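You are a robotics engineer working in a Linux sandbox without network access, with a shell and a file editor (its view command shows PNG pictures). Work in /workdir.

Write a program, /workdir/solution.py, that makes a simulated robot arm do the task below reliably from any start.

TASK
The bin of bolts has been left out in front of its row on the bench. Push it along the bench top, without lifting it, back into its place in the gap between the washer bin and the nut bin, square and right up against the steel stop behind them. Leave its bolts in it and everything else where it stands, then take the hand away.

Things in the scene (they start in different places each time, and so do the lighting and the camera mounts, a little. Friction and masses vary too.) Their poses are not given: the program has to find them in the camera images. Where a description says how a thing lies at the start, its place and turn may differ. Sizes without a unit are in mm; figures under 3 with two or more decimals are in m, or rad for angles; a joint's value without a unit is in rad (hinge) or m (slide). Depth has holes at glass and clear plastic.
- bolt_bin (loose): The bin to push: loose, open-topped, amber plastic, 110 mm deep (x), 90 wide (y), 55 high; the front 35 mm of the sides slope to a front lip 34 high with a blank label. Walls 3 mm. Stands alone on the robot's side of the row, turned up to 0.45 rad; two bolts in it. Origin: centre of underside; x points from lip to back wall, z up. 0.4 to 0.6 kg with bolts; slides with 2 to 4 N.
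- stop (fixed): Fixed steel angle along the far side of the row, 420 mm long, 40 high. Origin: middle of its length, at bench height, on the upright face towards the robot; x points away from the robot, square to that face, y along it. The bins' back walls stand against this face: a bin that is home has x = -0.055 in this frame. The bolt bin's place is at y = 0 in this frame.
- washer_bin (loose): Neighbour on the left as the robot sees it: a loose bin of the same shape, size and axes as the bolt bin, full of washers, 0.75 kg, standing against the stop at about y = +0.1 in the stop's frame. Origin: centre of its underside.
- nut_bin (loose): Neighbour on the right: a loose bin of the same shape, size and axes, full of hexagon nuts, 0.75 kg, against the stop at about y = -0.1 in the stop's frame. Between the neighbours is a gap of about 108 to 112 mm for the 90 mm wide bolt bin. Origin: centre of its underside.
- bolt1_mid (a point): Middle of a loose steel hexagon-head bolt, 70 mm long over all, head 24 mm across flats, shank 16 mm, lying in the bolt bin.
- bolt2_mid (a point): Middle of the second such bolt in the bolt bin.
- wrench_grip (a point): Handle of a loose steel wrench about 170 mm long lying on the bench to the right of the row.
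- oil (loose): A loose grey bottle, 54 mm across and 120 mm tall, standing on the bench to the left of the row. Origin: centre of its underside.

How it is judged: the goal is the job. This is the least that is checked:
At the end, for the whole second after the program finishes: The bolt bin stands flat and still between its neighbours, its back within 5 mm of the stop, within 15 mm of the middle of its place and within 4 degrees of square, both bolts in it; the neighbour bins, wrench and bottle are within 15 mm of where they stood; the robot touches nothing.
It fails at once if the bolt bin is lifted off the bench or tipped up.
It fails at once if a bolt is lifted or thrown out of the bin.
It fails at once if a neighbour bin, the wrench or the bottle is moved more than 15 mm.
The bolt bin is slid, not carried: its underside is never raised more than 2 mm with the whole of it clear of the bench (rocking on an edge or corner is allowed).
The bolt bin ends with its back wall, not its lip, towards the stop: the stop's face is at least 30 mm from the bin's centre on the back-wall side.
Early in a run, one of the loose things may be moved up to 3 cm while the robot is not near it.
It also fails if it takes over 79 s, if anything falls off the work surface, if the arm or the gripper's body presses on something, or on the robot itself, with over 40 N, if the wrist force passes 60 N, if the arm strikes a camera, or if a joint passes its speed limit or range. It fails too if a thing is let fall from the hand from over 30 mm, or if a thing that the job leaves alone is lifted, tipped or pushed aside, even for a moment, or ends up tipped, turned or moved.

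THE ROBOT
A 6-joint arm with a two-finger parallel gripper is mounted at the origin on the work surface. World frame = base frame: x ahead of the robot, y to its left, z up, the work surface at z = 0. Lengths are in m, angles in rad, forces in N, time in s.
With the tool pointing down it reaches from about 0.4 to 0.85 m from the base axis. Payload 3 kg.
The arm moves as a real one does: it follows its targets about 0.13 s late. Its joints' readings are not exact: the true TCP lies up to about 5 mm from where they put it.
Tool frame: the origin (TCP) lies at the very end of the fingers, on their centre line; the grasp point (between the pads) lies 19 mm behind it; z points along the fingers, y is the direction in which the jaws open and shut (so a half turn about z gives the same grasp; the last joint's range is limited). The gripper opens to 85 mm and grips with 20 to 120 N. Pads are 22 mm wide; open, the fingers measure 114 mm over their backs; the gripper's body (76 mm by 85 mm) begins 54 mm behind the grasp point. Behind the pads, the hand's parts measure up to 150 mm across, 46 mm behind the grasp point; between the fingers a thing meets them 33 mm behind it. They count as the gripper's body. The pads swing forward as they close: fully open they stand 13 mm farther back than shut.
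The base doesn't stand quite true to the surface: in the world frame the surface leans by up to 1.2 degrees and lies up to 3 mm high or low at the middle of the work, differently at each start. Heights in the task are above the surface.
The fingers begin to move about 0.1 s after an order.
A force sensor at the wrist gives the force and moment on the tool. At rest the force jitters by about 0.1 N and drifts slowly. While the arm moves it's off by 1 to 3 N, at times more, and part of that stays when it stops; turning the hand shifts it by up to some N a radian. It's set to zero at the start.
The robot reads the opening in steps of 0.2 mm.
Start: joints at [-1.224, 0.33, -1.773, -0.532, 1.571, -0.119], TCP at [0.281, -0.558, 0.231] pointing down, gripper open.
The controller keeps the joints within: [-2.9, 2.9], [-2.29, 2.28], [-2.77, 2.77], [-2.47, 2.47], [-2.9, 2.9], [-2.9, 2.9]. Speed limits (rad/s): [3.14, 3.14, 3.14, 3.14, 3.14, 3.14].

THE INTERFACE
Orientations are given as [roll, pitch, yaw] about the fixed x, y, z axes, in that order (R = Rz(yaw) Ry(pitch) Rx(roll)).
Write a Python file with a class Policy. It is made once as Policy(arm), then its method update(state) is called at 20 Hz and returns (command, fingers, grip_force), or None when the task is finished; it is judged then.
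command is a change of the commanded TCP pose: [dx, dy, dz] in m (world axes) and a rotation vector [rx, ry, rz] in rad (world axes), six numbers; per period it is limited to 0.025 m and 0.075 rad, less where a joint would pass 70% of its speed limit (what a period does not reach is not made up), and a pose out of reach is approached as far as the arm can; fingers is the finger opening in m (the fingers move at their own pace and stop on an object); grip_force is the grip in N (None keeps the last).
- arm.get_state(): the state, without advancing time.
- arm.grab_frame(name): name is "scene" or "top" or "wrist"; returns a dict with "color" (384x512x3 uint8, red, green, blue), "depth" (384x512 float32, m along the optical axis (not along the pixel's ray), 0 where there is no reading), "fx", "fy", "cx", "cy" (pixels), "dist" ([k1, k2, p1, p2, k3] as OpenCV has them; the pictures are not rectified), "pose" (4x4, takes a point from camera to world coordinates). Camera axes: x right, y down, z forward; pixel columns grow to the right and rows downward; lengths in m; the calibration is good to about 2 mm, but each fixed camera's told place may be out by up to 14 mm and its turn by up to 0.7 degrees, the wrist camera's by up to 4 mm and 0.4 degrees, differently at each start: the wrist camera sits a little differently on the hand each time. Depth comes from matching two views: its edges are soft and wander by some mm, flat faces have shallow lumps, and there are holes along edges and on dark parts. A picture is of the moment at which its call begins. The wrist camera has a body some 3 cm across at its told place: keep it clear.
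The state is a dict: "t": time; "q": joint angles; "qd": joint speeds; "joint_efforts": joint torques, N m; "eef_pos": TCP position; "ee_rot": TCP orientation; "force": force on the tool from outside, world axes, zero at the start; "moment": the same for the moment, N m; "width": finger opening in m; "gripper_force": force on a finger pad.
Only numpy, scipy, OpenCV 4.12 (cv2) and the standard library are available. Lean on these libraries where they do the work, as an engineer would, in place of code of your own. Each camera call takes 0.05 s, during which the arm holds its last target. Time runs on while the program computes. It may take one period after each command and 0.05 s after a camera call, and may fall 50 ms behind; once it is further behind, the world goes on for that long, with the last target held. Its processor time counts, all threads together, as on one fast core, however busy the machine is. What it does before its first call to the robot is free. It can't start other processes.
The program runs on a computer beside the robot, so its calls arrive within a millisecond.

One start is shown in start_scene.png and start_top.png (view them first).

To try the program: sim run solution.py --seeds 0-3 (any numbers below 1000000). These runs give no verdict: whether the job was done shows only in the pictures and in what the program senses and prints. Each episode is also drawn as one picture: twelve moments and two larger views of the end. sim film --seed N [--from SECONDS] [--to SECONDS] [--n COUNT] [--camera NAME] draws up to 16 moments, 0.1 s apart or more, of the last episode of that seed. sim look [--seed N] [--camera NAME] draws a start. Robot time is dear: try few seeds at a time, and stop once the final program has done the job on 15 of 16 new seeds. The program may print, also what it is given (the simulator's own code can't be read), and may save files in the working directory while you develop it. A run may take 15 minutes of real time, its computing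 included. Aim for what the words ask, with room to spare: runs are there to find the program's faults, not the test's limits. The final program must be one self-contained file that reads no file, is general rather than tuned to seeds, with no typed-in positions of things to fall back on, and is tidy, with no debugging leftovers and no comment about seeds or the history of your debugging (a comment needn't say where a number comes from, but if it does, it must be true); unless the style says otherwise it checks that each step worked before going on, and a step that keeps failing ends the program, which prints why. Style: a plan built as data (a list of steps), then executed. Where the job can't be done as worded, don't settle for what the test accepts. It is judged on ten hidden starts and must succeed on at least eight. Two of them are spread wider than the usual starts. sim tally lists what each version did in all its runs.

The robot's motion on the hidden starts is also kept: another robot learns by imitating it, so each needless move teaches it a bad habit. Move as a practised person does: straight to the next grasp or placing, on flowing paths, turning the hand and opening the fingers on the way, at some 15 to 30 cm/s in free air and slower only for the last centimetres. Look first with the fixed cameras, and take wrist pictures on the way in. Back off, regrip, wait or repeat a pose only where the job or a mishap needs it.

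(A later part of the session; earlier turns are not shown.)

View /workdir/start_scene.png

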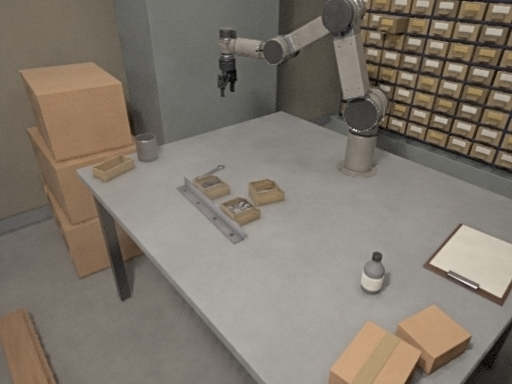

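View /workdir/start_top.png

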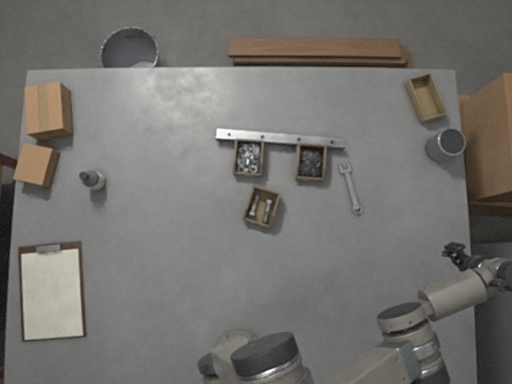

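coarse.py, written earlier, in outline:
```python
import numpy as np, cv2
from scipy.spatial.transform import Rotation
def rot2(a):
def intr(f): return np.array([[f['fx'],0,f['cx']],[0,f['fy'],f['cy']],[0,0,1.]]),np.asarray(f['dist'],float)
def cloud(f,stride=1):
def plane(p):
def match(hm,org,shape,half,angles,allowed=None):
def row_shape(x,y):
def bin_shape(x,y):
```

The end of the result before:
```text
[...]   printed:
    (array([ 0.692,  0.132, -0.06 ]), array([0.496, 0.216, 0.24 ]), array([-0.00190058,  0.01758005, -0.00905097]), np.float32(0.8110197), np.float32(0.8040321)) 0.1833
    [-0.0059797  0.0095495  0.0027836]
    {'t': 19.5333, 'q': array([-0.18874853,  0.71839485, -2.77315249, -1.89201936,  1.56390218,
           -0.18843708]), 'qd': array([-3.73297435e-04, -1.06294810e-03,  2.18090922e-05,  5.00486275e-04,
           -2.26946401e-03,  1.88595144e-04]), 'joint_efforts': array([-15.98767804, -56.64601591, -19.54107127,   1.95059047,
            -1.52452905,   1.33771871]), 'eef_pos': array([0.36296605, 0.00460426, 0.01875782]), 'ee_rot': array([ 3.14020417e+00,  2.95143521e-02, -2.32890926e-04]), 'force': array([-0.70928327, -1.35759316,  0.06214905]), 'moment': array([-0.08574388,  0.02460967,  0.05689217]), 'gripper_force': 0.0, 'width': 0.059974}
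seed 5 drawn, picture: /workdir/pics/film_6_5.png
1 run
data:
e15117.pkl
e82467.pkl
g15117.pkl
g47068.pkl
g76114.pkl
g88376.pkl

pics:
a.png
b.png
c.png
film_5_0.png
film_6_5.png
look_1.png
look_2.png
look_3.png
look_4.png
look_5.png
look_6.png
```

```bash
cd /workdir; cat > t2.py <<'E'
import pickle,cv2,numpy as np
np.set_printoptions(precision=3,suppress=True,linewidth=150)
for n,out in (('e15117','a'),('e82467','b')):
    log,fr,sv=pickle.load(open(f'data/{n}.pkl','rb'))
    print([(i,round(s['t'],1)) for i,(s,f) in enumerate(fr)])
    o=[]
    for i in (4,5,6,8,10,13,17,22,25,28,31,34):
        s,w=fr[min(i,len(fr)-1)];z=w['depth'];m=np.percentile(z,99)
        o.append(np.hstack([w['color'][...,::-1],cv2.applyColorMap(np.clip((z-m+.17)/.17*255,0,255).astype('u1'),2)]))
    cv2.imwrite(f'pics/{out}.png',cv2.resize(np.vstack([np.hstack(o[i:i+2]) for i in range(0,12,2)]),None,fx=.8,fy=.8,interpolation=3))
    for s,p in log[90::5]: print(round(s['t'],2),p,s['eef_pos'],s['force'])
E
python3 t2.py
```

View /workdir/pics/a.png

View /workdir/pics/b.png

View /workdir/pics/film_5_0.png

```text
[(0, 0.1), (1, 0.7), (2, 1.2), (3, 1.7), (4, 2.2), (5, 2.7), (6, 3.2), (7, 3.9), (8, 4.5), (9, 5.0), (10, 5.8), (11, 6.3), (12, 6.8), (13, 7.3), (14, 7.8), (15, 8.4), (16, 9.1), (17, 9.6), (18, 10.4), (19, 10.9), (20, 11.4), (21, 11.9), (22, 12.7), (23, 13.2), (24, 14.0), (25, 14.5), (26, 15.0), (27, 15.5), (28, 16.3), (29, 19.6)]
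5.12 [ 0.501 -0.071  0.03   1.171] [ 0.504 -0.072  0.054] [-5.353 -5.781 -0.179]
5.38 [ 0.501 -0.071  0.016  1.171] [ 0.502 -0.072  0.026] [-4.223 -5.473 -0.279]
5.62 [ 0.501 -0.071  0.015  1.171] [ 0.501 -0.071  0.016] [-4.304 -5.521 -0.006]
5.92 [ 0.501 -0.07   0.015  1.171] [ 0.501 -0.071  0.016] [-3.995 -5.676  0.078]
6.17 [ 0.503 -0.066  0.015  1.171] [ 0.501 -0.069  0.016] [-4.288 -5.884  0.268]
6.47 [ 0.506 -0.058  0.015  1.171] [ 0.505 -0.064  0.017] [-4.356 -5.703  0.855]
6.72 [ 0.51  -0.049  0.016  1.171] [ 0.508 -0.056  0.016] [-3.815 -5.915  0.26 ]
7.03 [ 0.516 -0.036  0.016  1.171] [ 0.512 -0.045  0.016] [-3.923 -7.17  -0.085]
7.28 [ 0.52  -0.025  0.016  1.171] [ 0.517 -0.033  0.016] [-4.956 -7.781  0.964]
7.58 [ 0.526 -0.012  0.016  1.171] [ 0.523 -0.02   0.016] [-4.785 -7.656  1.752]
7.83 [0.531 0.001 0.016 1.171] [ 0.528 -0.009  0.017] [-5.038 -7.937  2.542]
8.12 [0.535 0.01  0.016 1.171] [0.533 0.003 0.017] [-5.446 -8.176  3.269]
8.38 [0.538 0.017 0.016 1.171] [0.536 0.012 0.017] [-5.121 -8.431  2.447]
8.68 [0.54  0.02  0.016 1.171] [0.539 0.018 0.017] [-5.19  -8.366  2.619]
8.93 [0.54  0.021 0.016 1.171] [0.54  0.02  0.017] [-5.279 -8.246  3.1  ]
9.22 [0.539 0.02  0.021 1.171] [0.54  0.02  0.017] [-4.119 -7.983  1.518]
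9.47 [0.537 0.014 0.042 1.171] [0.54  0.02  0.026] [-4.029 -7.157 -0.743]
9.78 [0.534 0.006 0.074 1.171] [0.537 0.014 0.055] [-4.26  -5.589 -0.581]
10.03 [0.532 0.002 0.089 1.171] [0.535 0.007 0.081] [-4.238 -4.976 -0.726]
10.28 [0.532 0.002 0.09  1.171] [0.533 0.003 0.09 ] [-4.246 -6.049  0.154]
10.57 [0.53  0.005 0.09  1.127] [0.532 0.002 0.09 ] [-4.204 -5.84   0.111]
10.82 [0.525 0.016 0.09  0.968] [0.528 0.004 0.089] [-4.336 -6.506 -0.117]
11.12 [0.515 0.036 0.09  0.674] [0.52  0.018 0.088] [-4.939 -5.321  0.136]
11.38 [0.505 0.055 0.09  0.385] [0.511 0.036 0.088] [-4.684 -4.331 -0.079]
11.68 [0.494 0.078 0.09  0.043] [0.5   0.058 0.088] [-4.463 -3.387  0.694]
11.93 [ 0.485  0.096  0.09  -0.225] [0.49  0.078 0.088] [-3.32  -2.063  0.376]
12.22 [ 0.479  0.106  0.09  -0.375] [0.482 0.095 0.088] [-3.281 -0.472  0.467]
12.47 [ 0.479  0.107  0.09  -0.4  ] [0.478 0.102 0.089] [-3.173 -0.154  0.257]
12.78 [ 0.479  0.107  0.088 -0.4  ] [0.478 0.106 0.09 ] [-2.809 -0.29  -0.143]
13.03 [ 0.479  0.107  0.069 -0.4  ] [0.48  0.107 0.087] [-2.437 -1.067  0.366]
13.32 [ 0.479  0.107  0.035 -0.4  ] [0.479 0.107 0.059] [-2.57  -0.747  0.461]
13.57 [ 0.479  0.107  0.016 -0.4  ] [0.478 0.107 0.031] [-2.589 -0.525 -0.588]
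13.82 [ 0.479  0.107  0.014 -0.4  ] [0.476 0.107 0.015] [-3.333 -0.478 -0.163]
14.12 [ 0.479  0.107  0.014 -0.397] [0.478 0.107 0.014] [-2.879 -0.231  0.061]
14.38 [ 0.483  0.105  0.014 -0.379] [0.481 0.107 0.015] [-2.831 -0.656  0.272]
14.68 [ 0.492  0.102  0.014 -0.344] [0.486 0.106 0.015] [-5.296 -0.015  2.055]
14.93 [ 0.5    0.098  0.014 -0.307] [0.494 0.101 0.015] [-5.3   -0.21   2.517]
15.22 [ 0.51   0.094  0.013 -0.263] [0.503 0.097 0.014] [-4.917 -0.449  0.541]
15.47 [ 0.517  0.091  0.013 -0.231] [0.512 0.093 0.014] [-4.34  -0.637 -0.874]
15.78 [ 0.523  0.088  0.013 -0.206] [0.52  0.089 0.014] [-4.304 -0.432 -0.931]
16.02 [ 0.525  0.088  0.013 -0.2  ] [0.524 0.088 0.014] [-4.409 -0.905 -0.367]
16.27 [ 0.525  0.088  0.013 -0.2  ] [0.525 0.088 0.014] [-4.727 -0.653 -0.214]
16.57 [ 0.52   0.086  0.014 -0.196] [0.525 0.087 0.014] [-4.23   0.334 -0.057]
16.82 [ 0.508  0.081  0.014 -0.185] [0.517 0.085 0.011] [-3.053 -0.525  0.061]
17.07 [ 0.49   0.074  0.016 -0.169] [0.503 0.079 0.014] [-3.003 -1.027  0.362]
17.32 [ 0.466  0.065  0.018 -0.148] [0.483 0.071 0.017] [-3.786 -0.648 -0.189]
17.57 [ 0.44   0.055  0.02  -0.125] [0.459 0.062 0.018] [-3.793 -0.339 -0.628]
17.82 [ 0.412  0.044  0.022 -0.1  ] [0.432 0.051 0.021] [-2.973 -1.174  0.077]
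18.07 [ 0.385  0.033  0.024 -0.075] [0.406 0.04  0.026] [-3.486 -0.499  0.397]
18.32 [ 0.358  0.023  0.026 -0.052] [0.379 0.029 0.028] [-3.936 -1.124  0.603]
18.57 [ 0.335  0.014  0.027 -0.031] [0.369 0.021 0.026] [-4.091 -1.057  0.325]
18.82 [ 0.317  0.007  0.029 -0.015] [0.367 0.013 0.024] [-3.856 -0.687 -0.033]
19.07 [ 0.304  0.002  0.03  -0.004] [0.364 0.007 0.021] [-3.994 -1.722 -0.175]
19.32 [0.3  0.   0.03 0.  ] [0.363 0.003 0.019] [-3.838 -1.302 -0.116]
19.57 [0.3  0.   0.03 0.  ] [0.363 0.002 0.019] [-3.747 -1.241  0.063]
[(0, 0.1), (1, 0.7), (2, 1.2), (3, 1.7), (4, 2.2), (5, 2.7), (6, 3.2), (7, 3.9), (8, 4.5), (9, 5.0), (10, 5.7), (11, 6.3), (12, 6.8), (13, 7.3), (14, 7.8), (15, 8.3), (16, 9.0), (17, 9.6), (18, 10.3), (19, 10.9), (20, 11.4), (21, 11.9), (22, 12.6), (23, 13.2), (24, 13.9), (25, 14.5), (26, 15.0), (27, 15.5), (28, 16.2), (29, 19.5)]
5.13 [ 0.475  0.303  0.03  -1.331] [0.476 0.304 0.053] [ 0.857 -0.137  0.697]
5.38 [ 0.475  0.303  0.015 -1.331] [0.475 0.303 0.025] [ 0.511  0.317 -0.755]
5.63 [ 0.475  0.303  0.015 -1.331] [0.474 0.303 0.015] [ 0.295 -0.216 -0.211]
5.93 [ 0.475  0.302  0.015 -1.331] [0.474 0.303 0.015] [ 0.403 -0.26   0.089]
6.18 [ 0.476  0.297  0.015 -1.331] [0.475 0.303 0.016] [ 0.585 -0.306 -0.105]
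6.48 [ 0.478  0.288  0.015 -1.331] [0.476 0.295 0.014] [ 0.584 -0.241 -0.152]
6.73 [ 0.481  0.278  0.015 -1.331] [0.478 0.285 0.013] [ 0.178 -0.295  0.351]
7.03 [ 0.484  0.264  0.014 -1.331] [0.482 0.272 0.014] [ 0.605 -0.087 -0.326]
7.28 [ 0.488  0.249  0.014 -1.331] [0.485 0.26  0.015] [-0.037  0.807 -1.019]
7.58 [ 0.491  0.237  0.014 -1.331] [0.489 0.245 0.015] [ 0.103  0.705 -1.193]
7.88 [ 0.494  0.224  0.014 -1.331] [0.492 0.231 0.015] [ 0.677  1.227 -1.11 ]
8.13 [ 0.496  0.215  0.014 -1.331] [0.495 0.221 0.014] [ 0.215  1.382 -1.113]
8.43 [ 0.498  0.207  0.014 -1.331] [0.497 0.211 0.014] [ 0.405  1.243 -1.062]
8.68 [ 0.499  0.204  0.014 -1.331] [0.498 0.206 0.014] [ 0.506  1.041 -1.522]
8.93 [ 0.499  0.204  0.014 -1.331] [0.499 0.204 0.014] [-0.027  1.056 -1.08 ]
9.23 [ 0.498  0.206  0.022 -1.331] [0.499 0.204 0.015] [-0.38   0.608 -1.157]
9.48 [ 0.497  0.213  0.046 -1.331] [0.5   0.205 0.03 ] [ 0.035 -0.577 -0.325]
9.78 [ 0.495  0.221  0.078 -1.331] [0.496 0.213 0.059] [ 1.018 -1.054  0.168]
10.03 [ 0.494  0.224  0.09  -1.331] [0.492 0.218 0.081] [ 0.077 -0.261  0.692]
10.28 [ 0.494  0.224  0.09  -1.331] [0.493 0.222 0.09 ] [ 0.42  -0.365 -0.176]
10.58 [ 0.491  0.22   0.09  -1.263] [0.494 0.223 0.091] [ 0.512 -0.235 -0.141]
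10.83 [ 0.483  0.209  0.09  -1.085] [0.489 0.221 0.091] [ 0.283  0.29  -0.321]
11.13 [ 0.47   0.19   0.09  -0.778] [0.479 0.207 0.091] [0.078 0.365 0.182]
11.38 [ 0.456  0.172  0.09  -0.475] [0.466 0.189 0.091] [-0.285  0.268 -0.242]
11.68 [ 0.442  0.152  0.09  -0.15 ] [0.452 0.17  0.091] [-0.425 -1.474  0.661]
11.98 [0.43  0.136 0.09  0.113] [0.438 0.15  0.091] [-0.718 -1.019 -0.273]
12.23 [0.425 0.129 0.09  0.229] [0.43  0.138 0.091] [-0.756 -1.574  0.838]
12.48 [0.425 0.128 0.09  0.24 ] [0.426 0.132 0.091] [-0.823 -1.517 -0.116]
12.78 [0.425 0.128 0.085 0.24 ] [0.425 0.129 0.091] [-0.955 -1.902 -0.078]
13.03 [0.425 0.128 0.062 0.24 ] [0.426 0.128 0.082] [-1.475 -1.864  0.226]
13.33 [0.425 0.128 0.027 0.24 ] [0.426 0.128 0.052] [-0.862 -1.062  0.316]
13.58 [0.425 0.128 0.01  0.24 ] [0.423 0.128 0.022] [-1.137 -1.497 -0.226]
13.83 [0.425 0.128 0.009 0.24 ] [0.423 0.128 0.011] [-0.917 -1.716  0.032]
14.13 [0.426 0.129 0.009 0.246] [0.425 0.128 0.01 ] [-1.115 -1.601 -0.235]
14.38 [0.431 0.13  0.009 0.266] [0.429 0.129 0.011] [-0.751 -1.778  0.058]
14.68 [0.44  0.132 0.009 0.303] [0.434 0.129 0.009] [-1.054 -1.823  0.441]
14.93 [0.449 0.134 0.009 0.34 ] [0.442 0.13  0.008] [-2.942 -3.526  0.901]
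15.23 [0.46  0.137 0.009 0.384] [0.453 0.135 0.009] [-2.22  -2.727 -0.888]
15.48 [0.468 0.139 0.009 0.419] [0.462 0.137 0.01 ] [-2.221 -2.204 -1.349]
15.78 [0.473 0.14  0.009 0.437] [0.47  0.139 0.011] [-2.583 -3.431 -2.109]
16.03 [0.473 0.14  0.009 0.44 ] [0.472 0.14  0.01 ] [-21.556  -8.857  10.848]
16.33 [0.473 0.14  0.009 0.439] [0.472 0.14  0.01 ] [-23.561  -9.615  12.783]
16.58 [0.467 0.135 0.01  0.423] [0.472 0.14  0.01 ] [-22.884  -9.459  12.73 ]
16.83 [0.455 0.126 0.011 0.394] [0.464 0.135 0.011] [-0.991 -2.082  0.03 ]
17.08 [0.439 0.113 0.013 0.354] [0.451 0.123 0.012] [-0.519 -1.831  0.389]
17.33 [0.421 0.098 0.016 0.306] [0.434 0.108 0.014] [-0.667 -1.949  1.065]
17.58 [0.4   0.081 0.018 0.253] [0.415 0.092 0.017] [-1.066 -2.09   0.201]
17.83 [0.378 0.063 0.021 0.198] [0.395 0.075 0.023] [-1.131 -1.637 -0.5  ]
18.08 [0.357 0.046 0.023 0.144] [0.374 0.058 0.025] [-0.723 -1.348  0.237]
18.33 [0.337 0.03  0.026 0.095] [0.367 0.043 0.024] [-1.508 -1.092 -0.118]
18.58 [0.321 0.017 0.028 0.053] [0.366 0.029 0.021] [-0.356 -1.665 -0.357]
18.83 [0.308 0.007 0.029 0.021] [0.363 0.018 0.018] [-1.16  -1.344 -0.233]
19.08 [0.301 0.001 0.03  0.003] [0.363 0.009 0.018] [-0.912 -1.59  -0.097]
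19.33 [0.3  0.   0.03 0.  ] [0.363 0.005 0.019] [-0.984 -1.367 -0.053]
```

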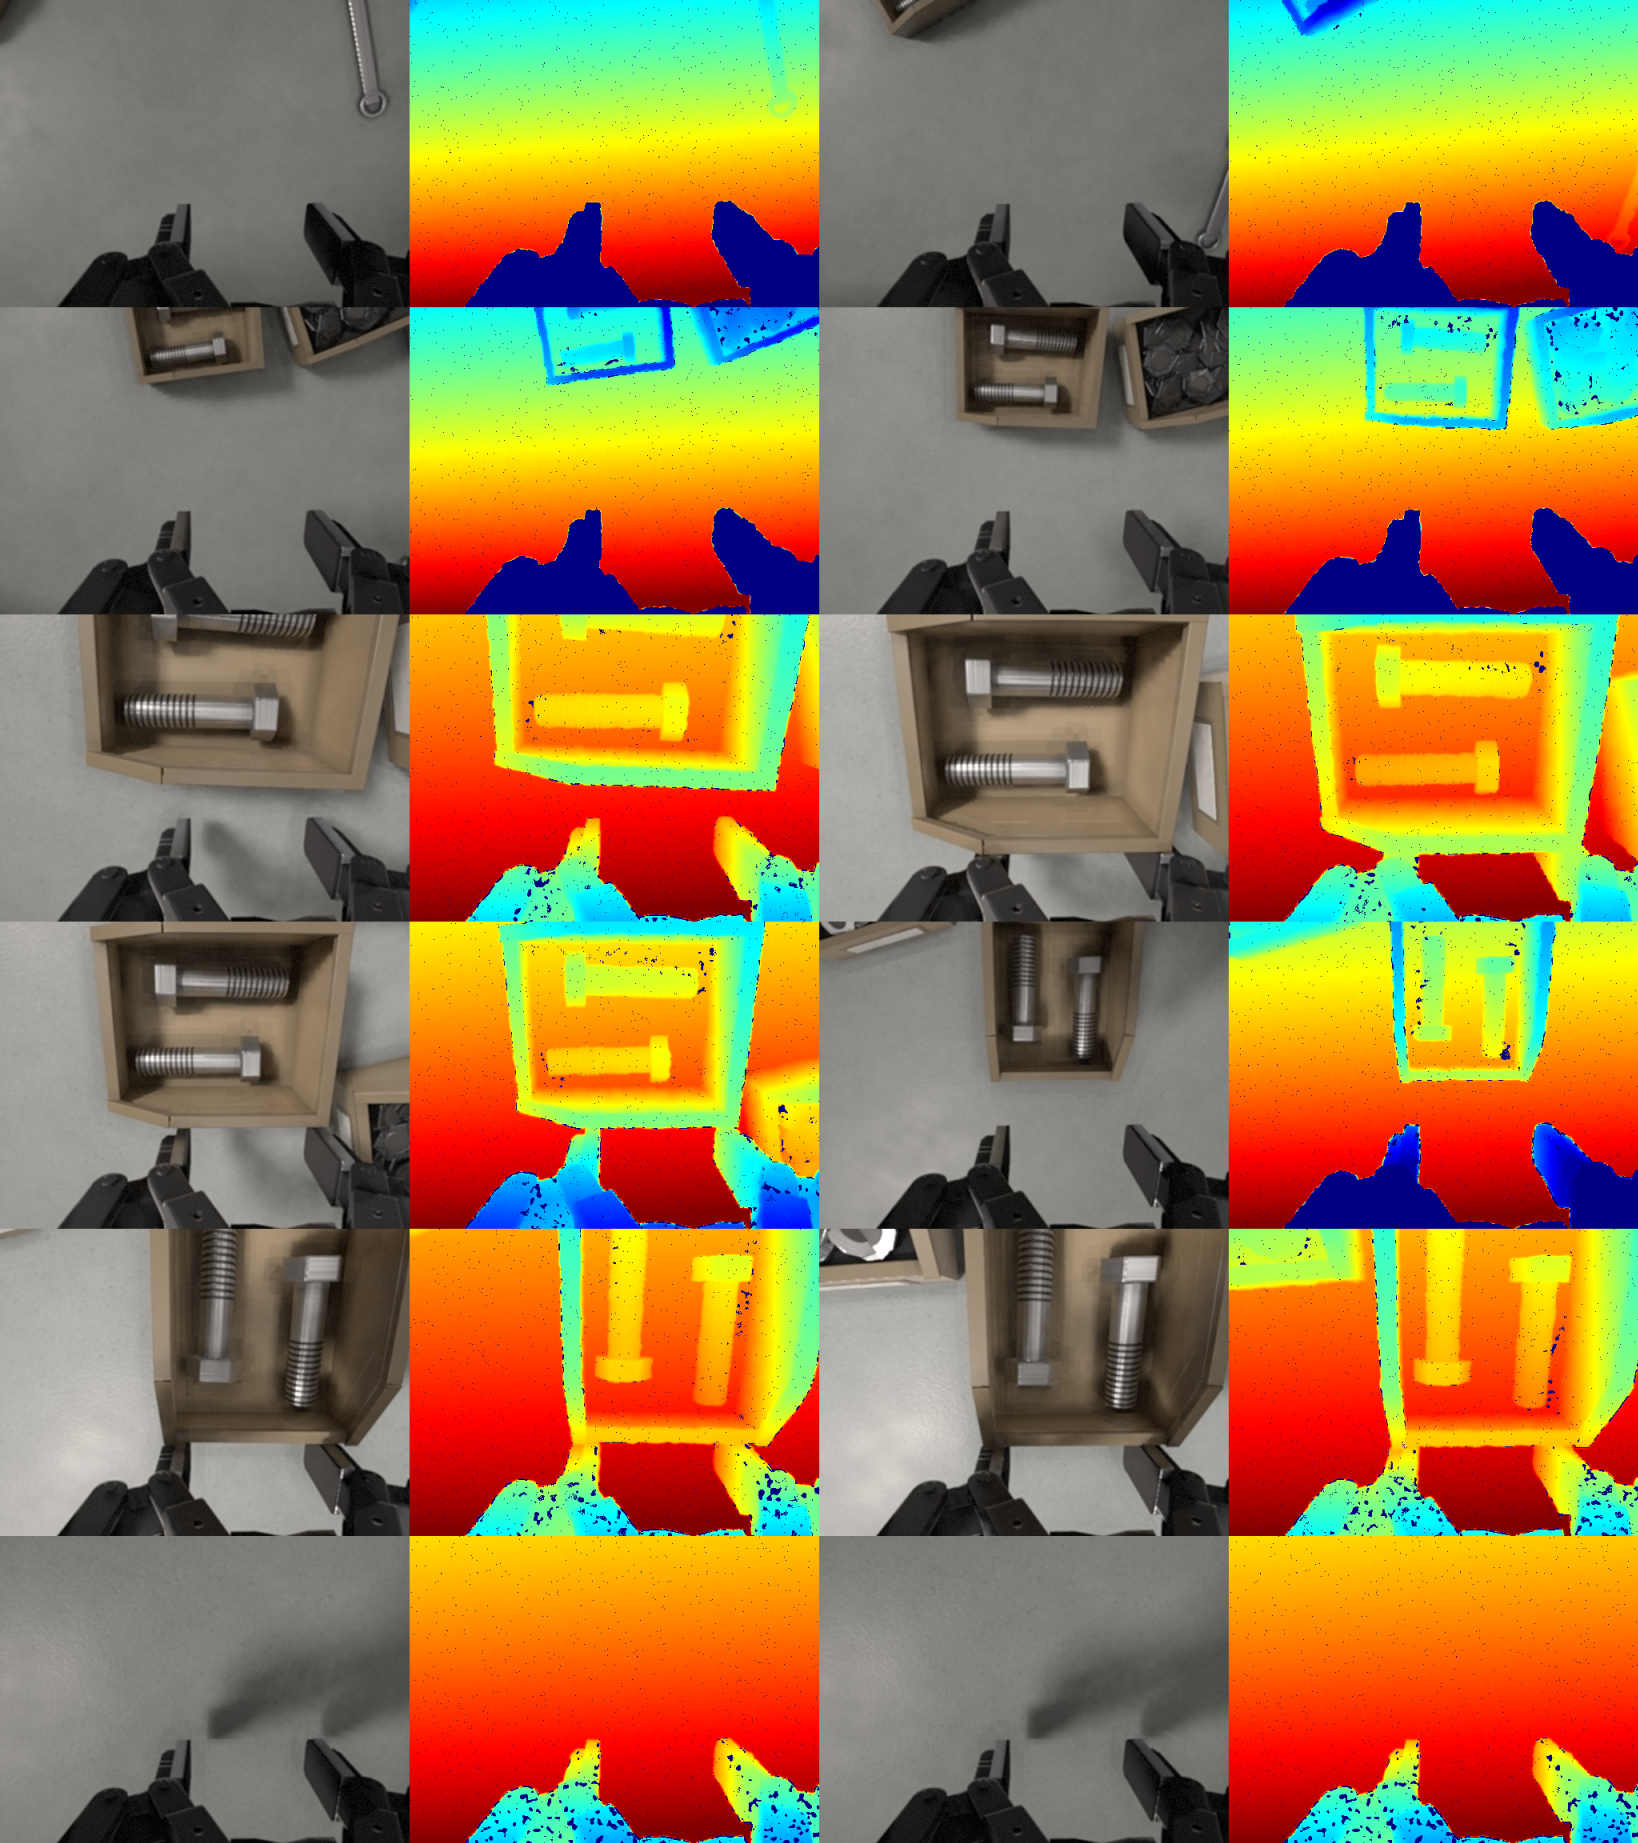

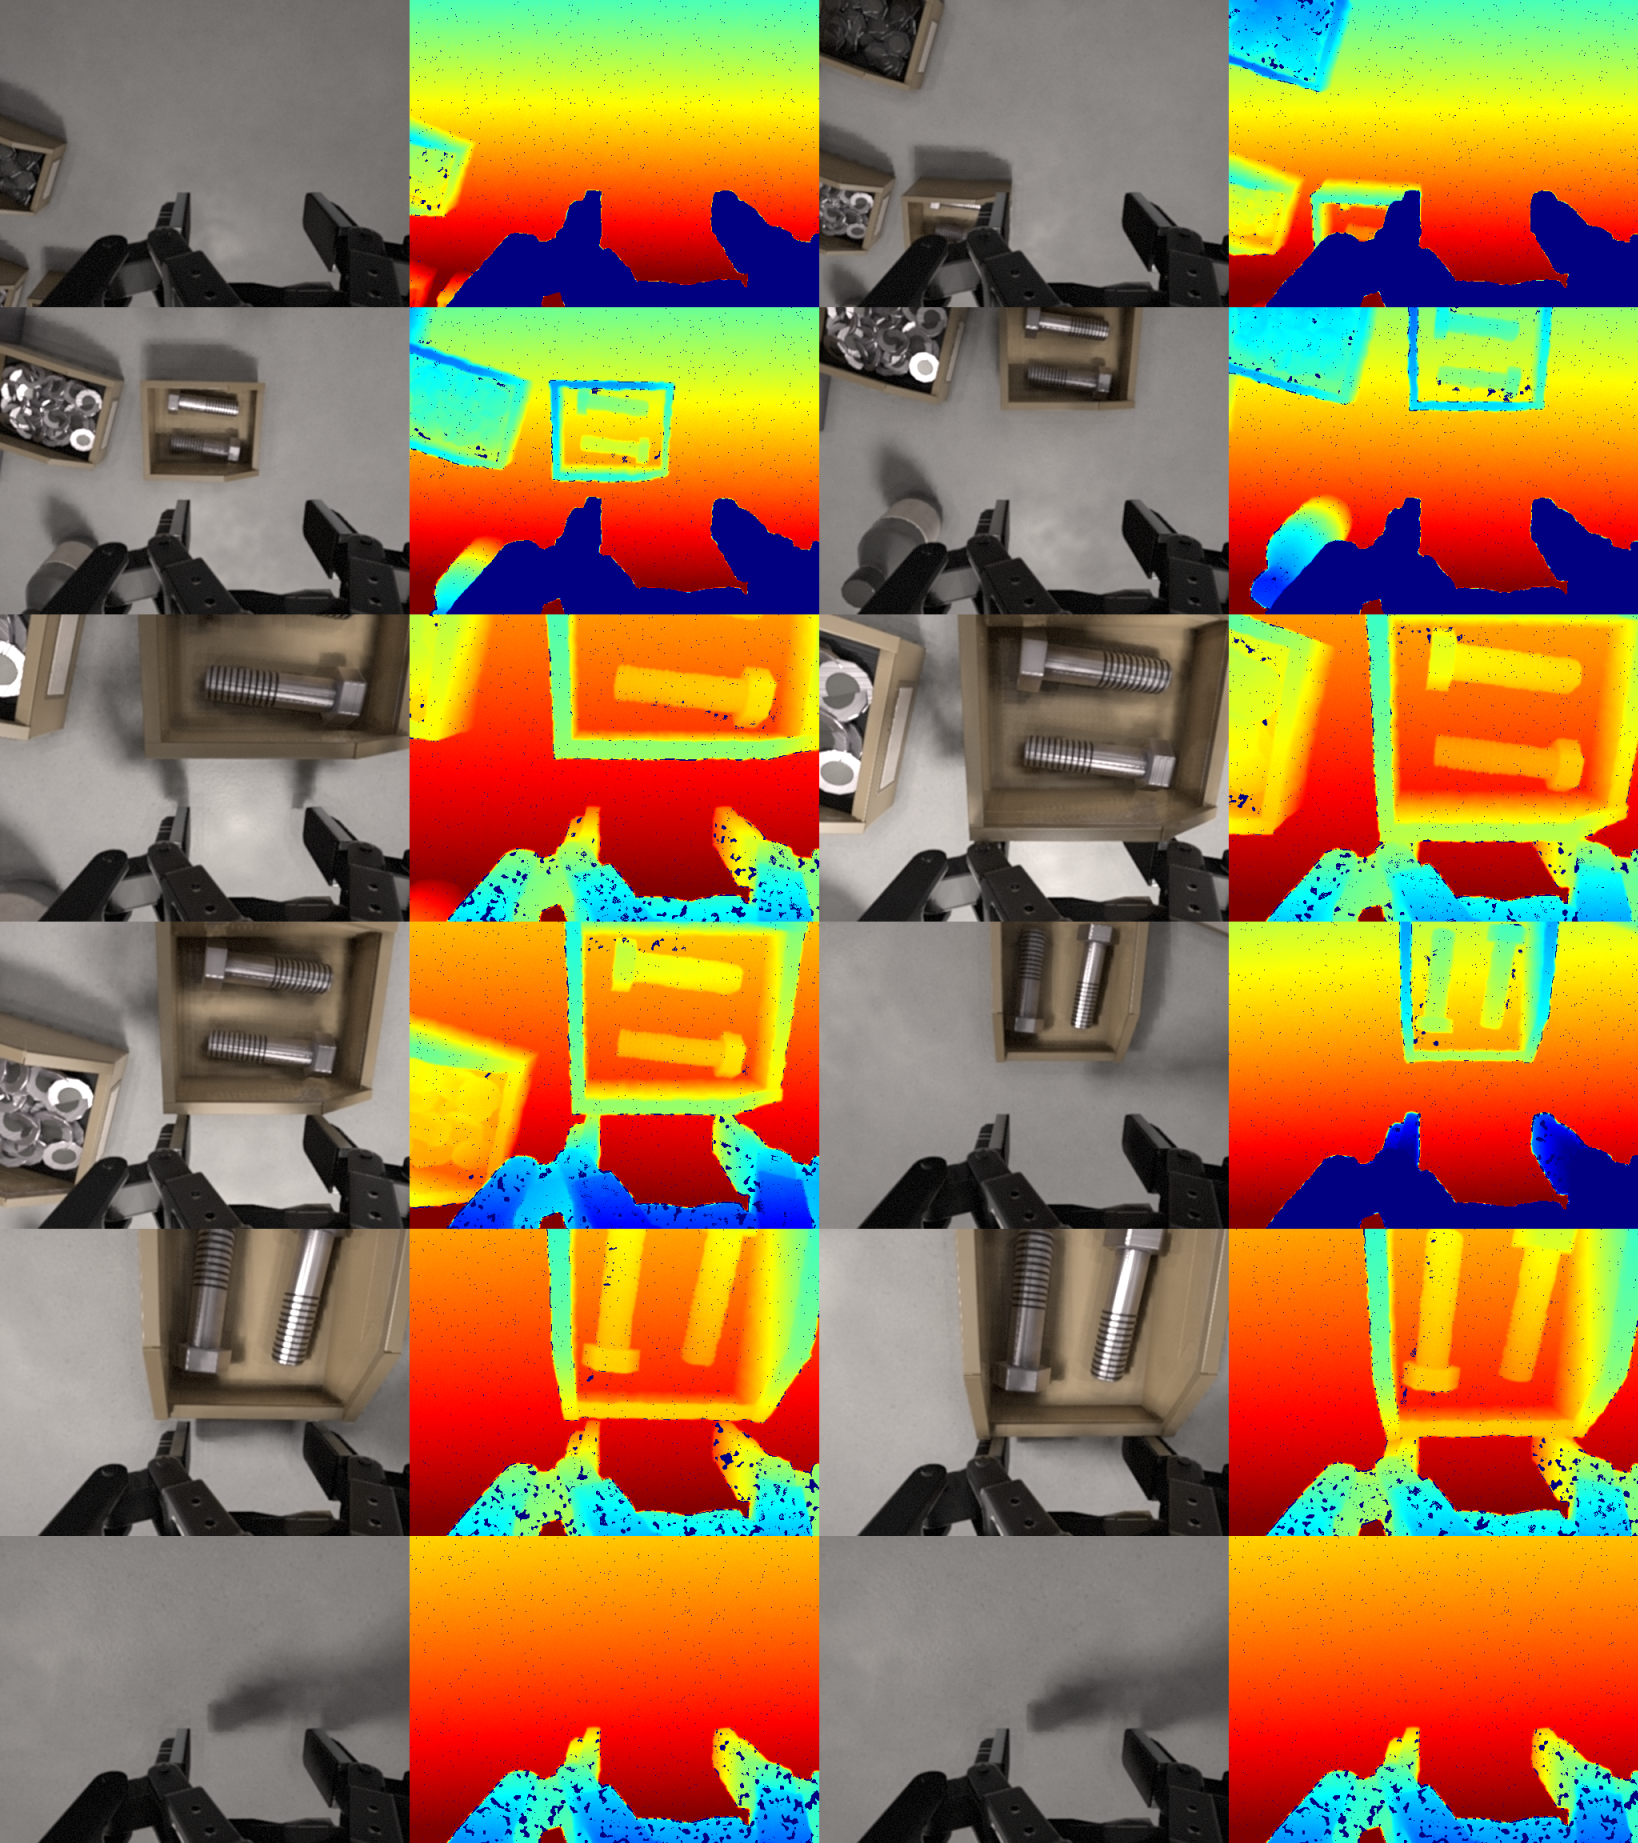

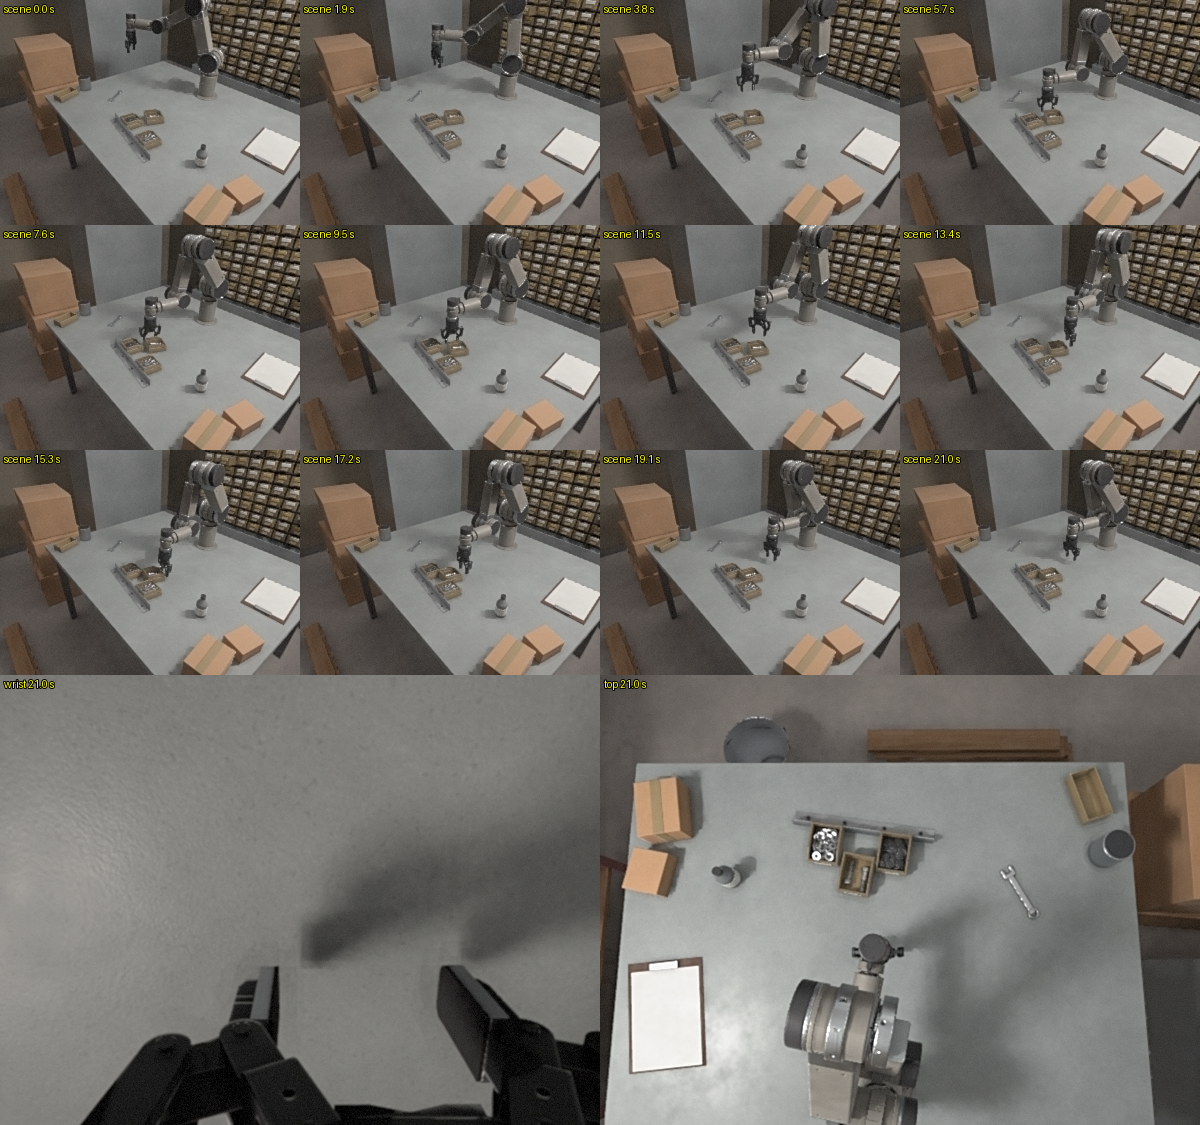

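```bash
cd /workdir; cat > t3.py <<'E'
from coarse import *
import pickle,time
np.set_printoptions(precision=4,suppress=True,linewidth=170)
def project(f,P):
    T=f['pose'];c=(P-T[:3,3])@T[:3,:3];xy=c[...,:2]/c[...,2:];r2=(xy**2).sum(-1,keepdims=True)
    return (xy*(1+f['dist'][0]*np.minimum(r2,2))*[f['fx'],f['fy']]+[f['cx'],f['cy']]).astype('f4'),c[...,2]
u=np.linspace(-.9,.9,16)
OUT=np.vstack([np.c_[u*0+s*HX,u*HY] for s in(1,-1)]+[np.c_[u*HX,u*0+s*HY] for s in(1,-1)])
NRM=np.repeat([[1,0],[-1,0],[0,1],[0,-1.]],16,0)
def amber(f):
    c=cv2.GaussianBlur(f['color'].astype('f4'),(0,0),.7);a=(c[...,0]-c[...,2])/(c.sum(2)+15);return a
def edges(f,a,k,pose,reach):
    R=rot2(pose[2]);p=OUT@R.T+pose[:2];n=NRM@R.T;cam=f['pose'][:3,3]
    foot=((cam[:2]-p)*n).sum(1)>0
    h=np.where(foot,0,np.interp(OUT[:,0],[-HX,-HX+SLOPE],[LIP_H,BIN_H]))
    s=np.arange(-reach-.002,reach+.006,.0004)
    q=p[:,None]+s[:,None]*n[:,None];zb=q@k[:2]+k[2];z=zb+h[:,None]
    px,d=project(f,np.dstack([q,z]))
    A=cv2.remap(a,px,None,cv2.INTER_LINEAR,borderValue=np.nan);D=cv2.remap(f['depth'],px,None,cv2.INTER_NEAREST)
    H=cam[2]+(z-cam[2])*D/d-zb
    W=np.lib.stride_tricks.sliding_window_view
    Aw=W(A,19,1);Hw=W(H,19,1)
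    ok=(Aw[...,:4]>.075).all(2)&(Aw[...,4:]<=.075).all(2)&(Hw[...,-4:].min(2)<.012)
    cost=np.where(ok,abs(s[3:-15]),9);j=cost.argmin(1);g=ok.any(1)
    return g,p,n,s[j+3]+.0002,foot,px[np.arange(64),j+3]
allr={}
for nme in('e15117','e82467'):
    log,fr,(row,b,k,_,_)=pickle.load(open(f'data/{nme}.pkl','rb'))
    poses=[b]+[np.r_[row[:2]+rot2(row[2])@[-HX,y],row[2]] for y in(.1,-.1)];o=[];last=None
    for i,(st,f) in enumerate(fr[:29]):
        if i<5: continue
        if i in(13,14,15,16,26,27,28): poses[0][:2]+=(st['eef_pos']-last)[:2]*(.5 if i in(13,26) else 1)
        last=st['eef_pos']
        p=cloud(f,6);k=plane(p[abs(p[:,2])<.015]);a=amber(f);im=f['color'][...,::-1].copy();txt=''
        for m in range(3):
            for reach in(.02,.012,.006,.004):
                g,p,n,r,foot,px=edges(f,a,k,poses[m],reach)
                d=p-poses[m][:2];J=np.c_[n,d[:,0]*n[:,1]-d[:,1]*n[:,0]]
                w=g/(1+(r/reach*3)**2)
                dx=np.linalg.solve(J.T@(J*w[:,None])+np.diag([.3,.3,.003]),J.T@(w*r));poses[m]=poses[m]+dx
            r=r-J@dx
            for q in px[g]:cv2.circle(im,tuple(int(round(x)) for x in q),1,(0,0,255),-1)
            if g.sum()>5: txt+=f' |{m} {poses[m]} '+' '.join(('%s%.1f'%('f' if foot[16*e] else 'r',1e3*np.median(r[16*e:16*e+16][g[16*e:16*e+16]])) if g[16*e:16*e+16].sum()>2 else '-') for e in range(4))
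        print(i,'z%.4f'%(k@[*poses[0][:2],1]),(poses[0][:2]-st['eef_pos'][:2])@rot2(st['ee_rot'][2]),'%.3f'%(poses[0][2]-st['ee_rot'][2]),txt)
        if i in(6,8,13,17,20,28):o.append(im)
    allr[nme]=np.vstack([np.hstack(o[:3]),np.hstack(o[3:])])
cv2.imwrite('pics/a.png',np.vstack(list(allr.values())))
E
python3 t3.py
```

View /workdir/pics/a.png

```text
5 z0.0037 [0.1724 0.1087] -1.099  |0 [ 0.5225  0.009  -0.4446] - r-0.0 - f0.2
6 z0.0040 [0.1164 0.0302] -1.448  |0 [ 0.5188  0.0083 -0.4453] r-0.6 r-0.6 - r-0.2 |2 [ 0.6573 -0.0414 -0.146 ] - f-0.1 - r0.0
7 z0.0042 [0.0808 0.0144] -1.612  |0 [ 0.5191  0.0089 -0.4413] r-0.6 r-0.6 - r-0.2 |2 [ 0.6578 -0.0413 -0.1331] - f0.0 - r0.0
8 z0.0046 [0.0806 0.0171] -1.616  |0 [ 0.5194  0.009  -0.4452] r-0.6 r-0.6 - r-0.0 |2 [ 0.6549 -0.0401 -0.1076] - f-2.9 - r-0.0
9 z0.0055 [0.081  0.0168] -1.616  |0 [ 0.52    0.0091 -0.4453] r-0.6 r-0.6 - r0.1 |2 [ 0.6506 -0.0397 -0.1486] - f-0.0 - r0.0
10 z0.0065 [0.0817 0.0127] -1.612  |0 [ 0.5208  0.0091 -0.4415] - r-0.3 - r-0.1
11 z0.0065 [0.0773 0.0127] -1.616  |0 [ 0.5208  0.0092 -0.4419] r-1.5 r-0.1 - r-0.2
12 z0.0067 [0.0611 0.0133] -1.621  |0 [ 0.5207  0.0092 -0.4501] r-1.4 r-0.2 - r-0.2
13 z0.0067 [0.0533 0.0155] -1.568  |0 [ 0.5245  0.0241 -0.397 ] r-1.7 r-0.5 - r-0.3 |2 [ 0.6494 -0.0425 -0.1312] - f0.1 f-0.3 -
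14 z0.0068 [0.0533 0.0156] -1.555  |0 [ 0.5339  0.0466 -0.3847] r-1.4 r-0.4 - r-0.1
15 z0.0068 [0.0534 0.0158] -1.556  |0 [ 0.5422  0.0668 -0.3851] r-1.0 r-0.6 - r0.0
16 z0.0069 [0.0533 0.0158] -1.557  |0 [ 0.5459  0.0756 -0.3865] r-0.9 r-0.6 - r-0.1
17 z0.0062 [0.0558 0.0161] -1.563  |0 [ 0.5458  0.0757 -0.3894] r-0.6 r-0.4 - r0.2 |2 [ 0.6563 -0.0412 -0.1579] - f0.3 f-0.2 -
18 z0.0055 [0.0721 0.0161] -1.569  |0 [ 0.5454  0.0752 -0.3979] r-0.6 r-0.6 - r0.0 |2 [ 0.658  -0.0422 -0.1278] - f-0.2 f0.3 r1.4
19 z0.0055 [0.0678 0.0188] -1.413  |0 [ 0.5448  0.0751 -0.3957] r-0.2 r-0.6 - r-0.1 |2 [ 0.6562 -0.0419 -0.1162] - f-0.1 f0.3 r0.9
20 z0.0052 [0.0467 0.0131] -0.923  |0 [ 0.5424  0.075  -0.3943] r-0.2 r-0.2 r-0.6 r-0.6 |2 [ 0.6524 -0.0405 -0.1166] - f-0.0 f-0.2 -
21 z0.0051 [ 0.0504 -0.    ] -0.363  |0 [ 0.5402  0.0761 -0.3977] r-0.4 r-0.2 r-0.6 r-0.6 |2 [ 0.6502 -0.0363 -0.0915] - f0.1 - -
22 z0.0052 [ 0.0674 -0.0018] 0.003  |0 [ 0.5396  0.0771 -0.3987] - r-0.2 r-0.6 r-0.6 |1 [ 0.6812  0.1614 -0.1721] - f0.0 - -
23 z0.0054 [ 0.0671 -0.0043] 0.000  |0 [ 0.5397  0.077  -0.3996] - r0.1 r-0.5 r-0.7 |1 [ 0.6814  0.1613 -0.1961] - f-0.1 - -
24 z0.0067 [ 0.0698 -0.0037] -0.016  |0 [ 0.54    0.0764 -0.4157] - r-0.0 r-0.2 r-1.0
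25 z0.0068 [ 0.064  -0.0078] -0.034  |0 [ 0.5402  0.0764 -0.4136] - r-0.1 r-0.2 r-1.0
26 z0.0068 [ 0.0635 -0.0071] -0.021  |0 [ 0.5555  0.073  -0.3393] - r-0.0 r-0.4 r-1.2 |1 [ 0.6819  0.1612 -0.2879] - f0.1 - -
27 z0.0068 [ 0.0636 -0.0071] -0.022  |0 [ 0.5738  0.0697 -0.2684] - r-0.1 r-0.2 r-1.2 |1 [ 0.6804  0.1561 -0.1983] - f0.2 - -
28 z0.0069 [ 0.0635 -0.0072] -0.021  |0 [ 0.5855  0.068  -0.2216] - r-0.0 r-0.3 r-1.2 |1 [ 0.6782  0.1566 -0.158 ] - f-0.1 - -
5 z0.0002 [-0.0994  0.0912] 1.522  |0 [0.4828 0.212  0.246 ] r-0.3 f-2.7 - f-0.1 |1 [ 0.6413  0.2289 -0.0848] - f-0.4 r-2.0 f-0.2 |2 [ 0.6268  0.0295 -0.0789] - f-0.1 r-0.1 -
6 z0.0009 [0.0229 0.0213] 1.543  |0 [0.4822 0.2104 0.2304] r-0.8 r-1.1 r-0.8 f-0.5 |1 [ 0.6385  0.2312 -0.0564] - f-0.2 r-3.7 f-0.7
7 z0.0019 [ 0.0921 -0.015 ] 1.567  |0 [0.4818 0.2099 0.2356] r-0.3 r-0.5 r-0.2 - |1 [ 0.6363  0.2278 -0.0664] - f-0.1 r-0.1 -
8 z0.0021 [ 0.0924 -0.0166] 1.566  |0 [0.4819 0.2101 0.2352] r-0.2 r-0.4 r-0.1 - |1 [ 0.6363  0.2278 -0.0723] - f-0.3 r-0.0 -
9 z0.0030 [ 0.0923 -0.0161] 1.565  |0 [0.4823 0.2103 0.2343] r-0.2 r-0.6 r-0.2 - |1 [ 0.6388  0.2292 -0.0344] - f-0.2 r-0.1 -
10 z0.0043 [ 0.0918 -0.0142] 1.563  |0 [0.4821 0.2104 0.232 ] r-0.0 - r0.1 - |1 [ 0.6315  0.2295 -0.074 ] - f0.0 - -
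11 z0.0043 [ 0.0909 -0.0156] 1.563  |0 [0.4821 0.2103 0.2346] r-0.1 - r-0.0 - |1 [ 0.6315  0.2295 -0.0813] - f-0.0 - -
12 z0.0044 [ 0.0718 -0.0136] 1.557  |0 [0.4823 0.2095 0.2256] r0.1 - r0.0 - |1 [ 0.6319  0.2295 -0.0819] - f-0.0 - -
13 z0.0042 [ 0.0605 -0.0143] 1.549  |0 [0.4855 0.1976 0.218 ] r0.2 - r0.4 - |1 [ 0.6323  0.2286 -0.0856] - f0.1 - -
14 z0.0037 [ 0.0616 -0.0142] 1.537  |0 [0.492  0.1722 0.2057] r0.1 - r0.2 - |1 [ 0.638   0.2357 -0.0641] - f-2.7 - f-0.0
15 z0.0035 [ 0.0601 -0.0142] 1.553  |0 [0.4966 0.1534 0.2222] r0.1 - r0.1 - |1 [ 0.6403  0.2303 -0.0841] - f-0.0 - f0.1
16 z0.0032 [ 0.0602 -0.0142] 1.548  |0 [0.4994 0.1422 0.2172] r-0.2 - r0.2 - |1 [ 0.6402  0.2304 -0.0748] - f0.1 - f0.0
17 z0.0021 [ 0.0619 -0.015 ] 1.564  |0 [0.4995 0.1435 0.2301] r-0.6 r-1.0 r0.6 - |1 [ 0.6391  0.2304 -0.0789] - f-0.1 - f0.1
18 z0.0012 [ 0.078  -0.0138] 1.566  |0 [0.4986 0.1436 0.2349] r-0.6 r-0.6 r-0.2 - |1 [ 0.638   0.2338 -0.0734] - f-0.0 r-4.4 f-1.0
19 z0.0012 [ 0.0744 -0.0187] 1.411  |0 [0.499  0.1432 0.2337] r-0.6 r-0.6 r-0.2 - |1 [ 0.6379  0.2342 -0.06  ] - f0.1 r-4.6 f-0.4
20 z0.0008 [ 0.0559 -0.0144] 0.920  |0 [0.5005 0.1428 0.2319] r-0.6 r-0.4 r-0.6 r-0.6 |1 [ 0.6393  0.2313 -0.0829] - f0.2 - f-0.4
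21 z0.0005 [ 0.0617 -0.0046] 0.359  |0 [0.5027 0.1427 0.2335] r-0.6 r-0.2 r-0.2 r-0.2
22 z0.0003 [ 0.0796 -0.0061] -0.009  |0 [0.504  0.1431 0.2325] - r-0.2 r-0.1 r0.1
23 z0.0007 [ 0.079  -0.0041] -0.008  |0 [0.5039 0.1432 0.2317] - r-0.2 r0.0 r-0.2
24 z0.0022 [ 0.0816 -0.004 ] -0.012  |0 [0.504  0.1435 0.2273] - r0.2 r-0.1 r-0.7
25 z0.0023 [ 0.0752 -0.0046] -0.031  |0 [0.5039 0.1436 0.2269] - r0.2 r-0.0 r-0.5
26 z0.0025 [ 0.0686 -0.0049] -0.055  |0 [0.5107 0.1478 0.2627] - r-0.2 r-0.1 r-0.7
27 z0.0025 [ 0.0675 -0.0045] -0.032  |0 [0.5261 0.159  0.3608] - r0.2 r-0.4 r-0.8
28 z0.0026 [ 0.0672 -0.0043] -0.025  |0 [0.5351 0.1648 0.4165] - r0.2 r-0.5 r-0.7
```

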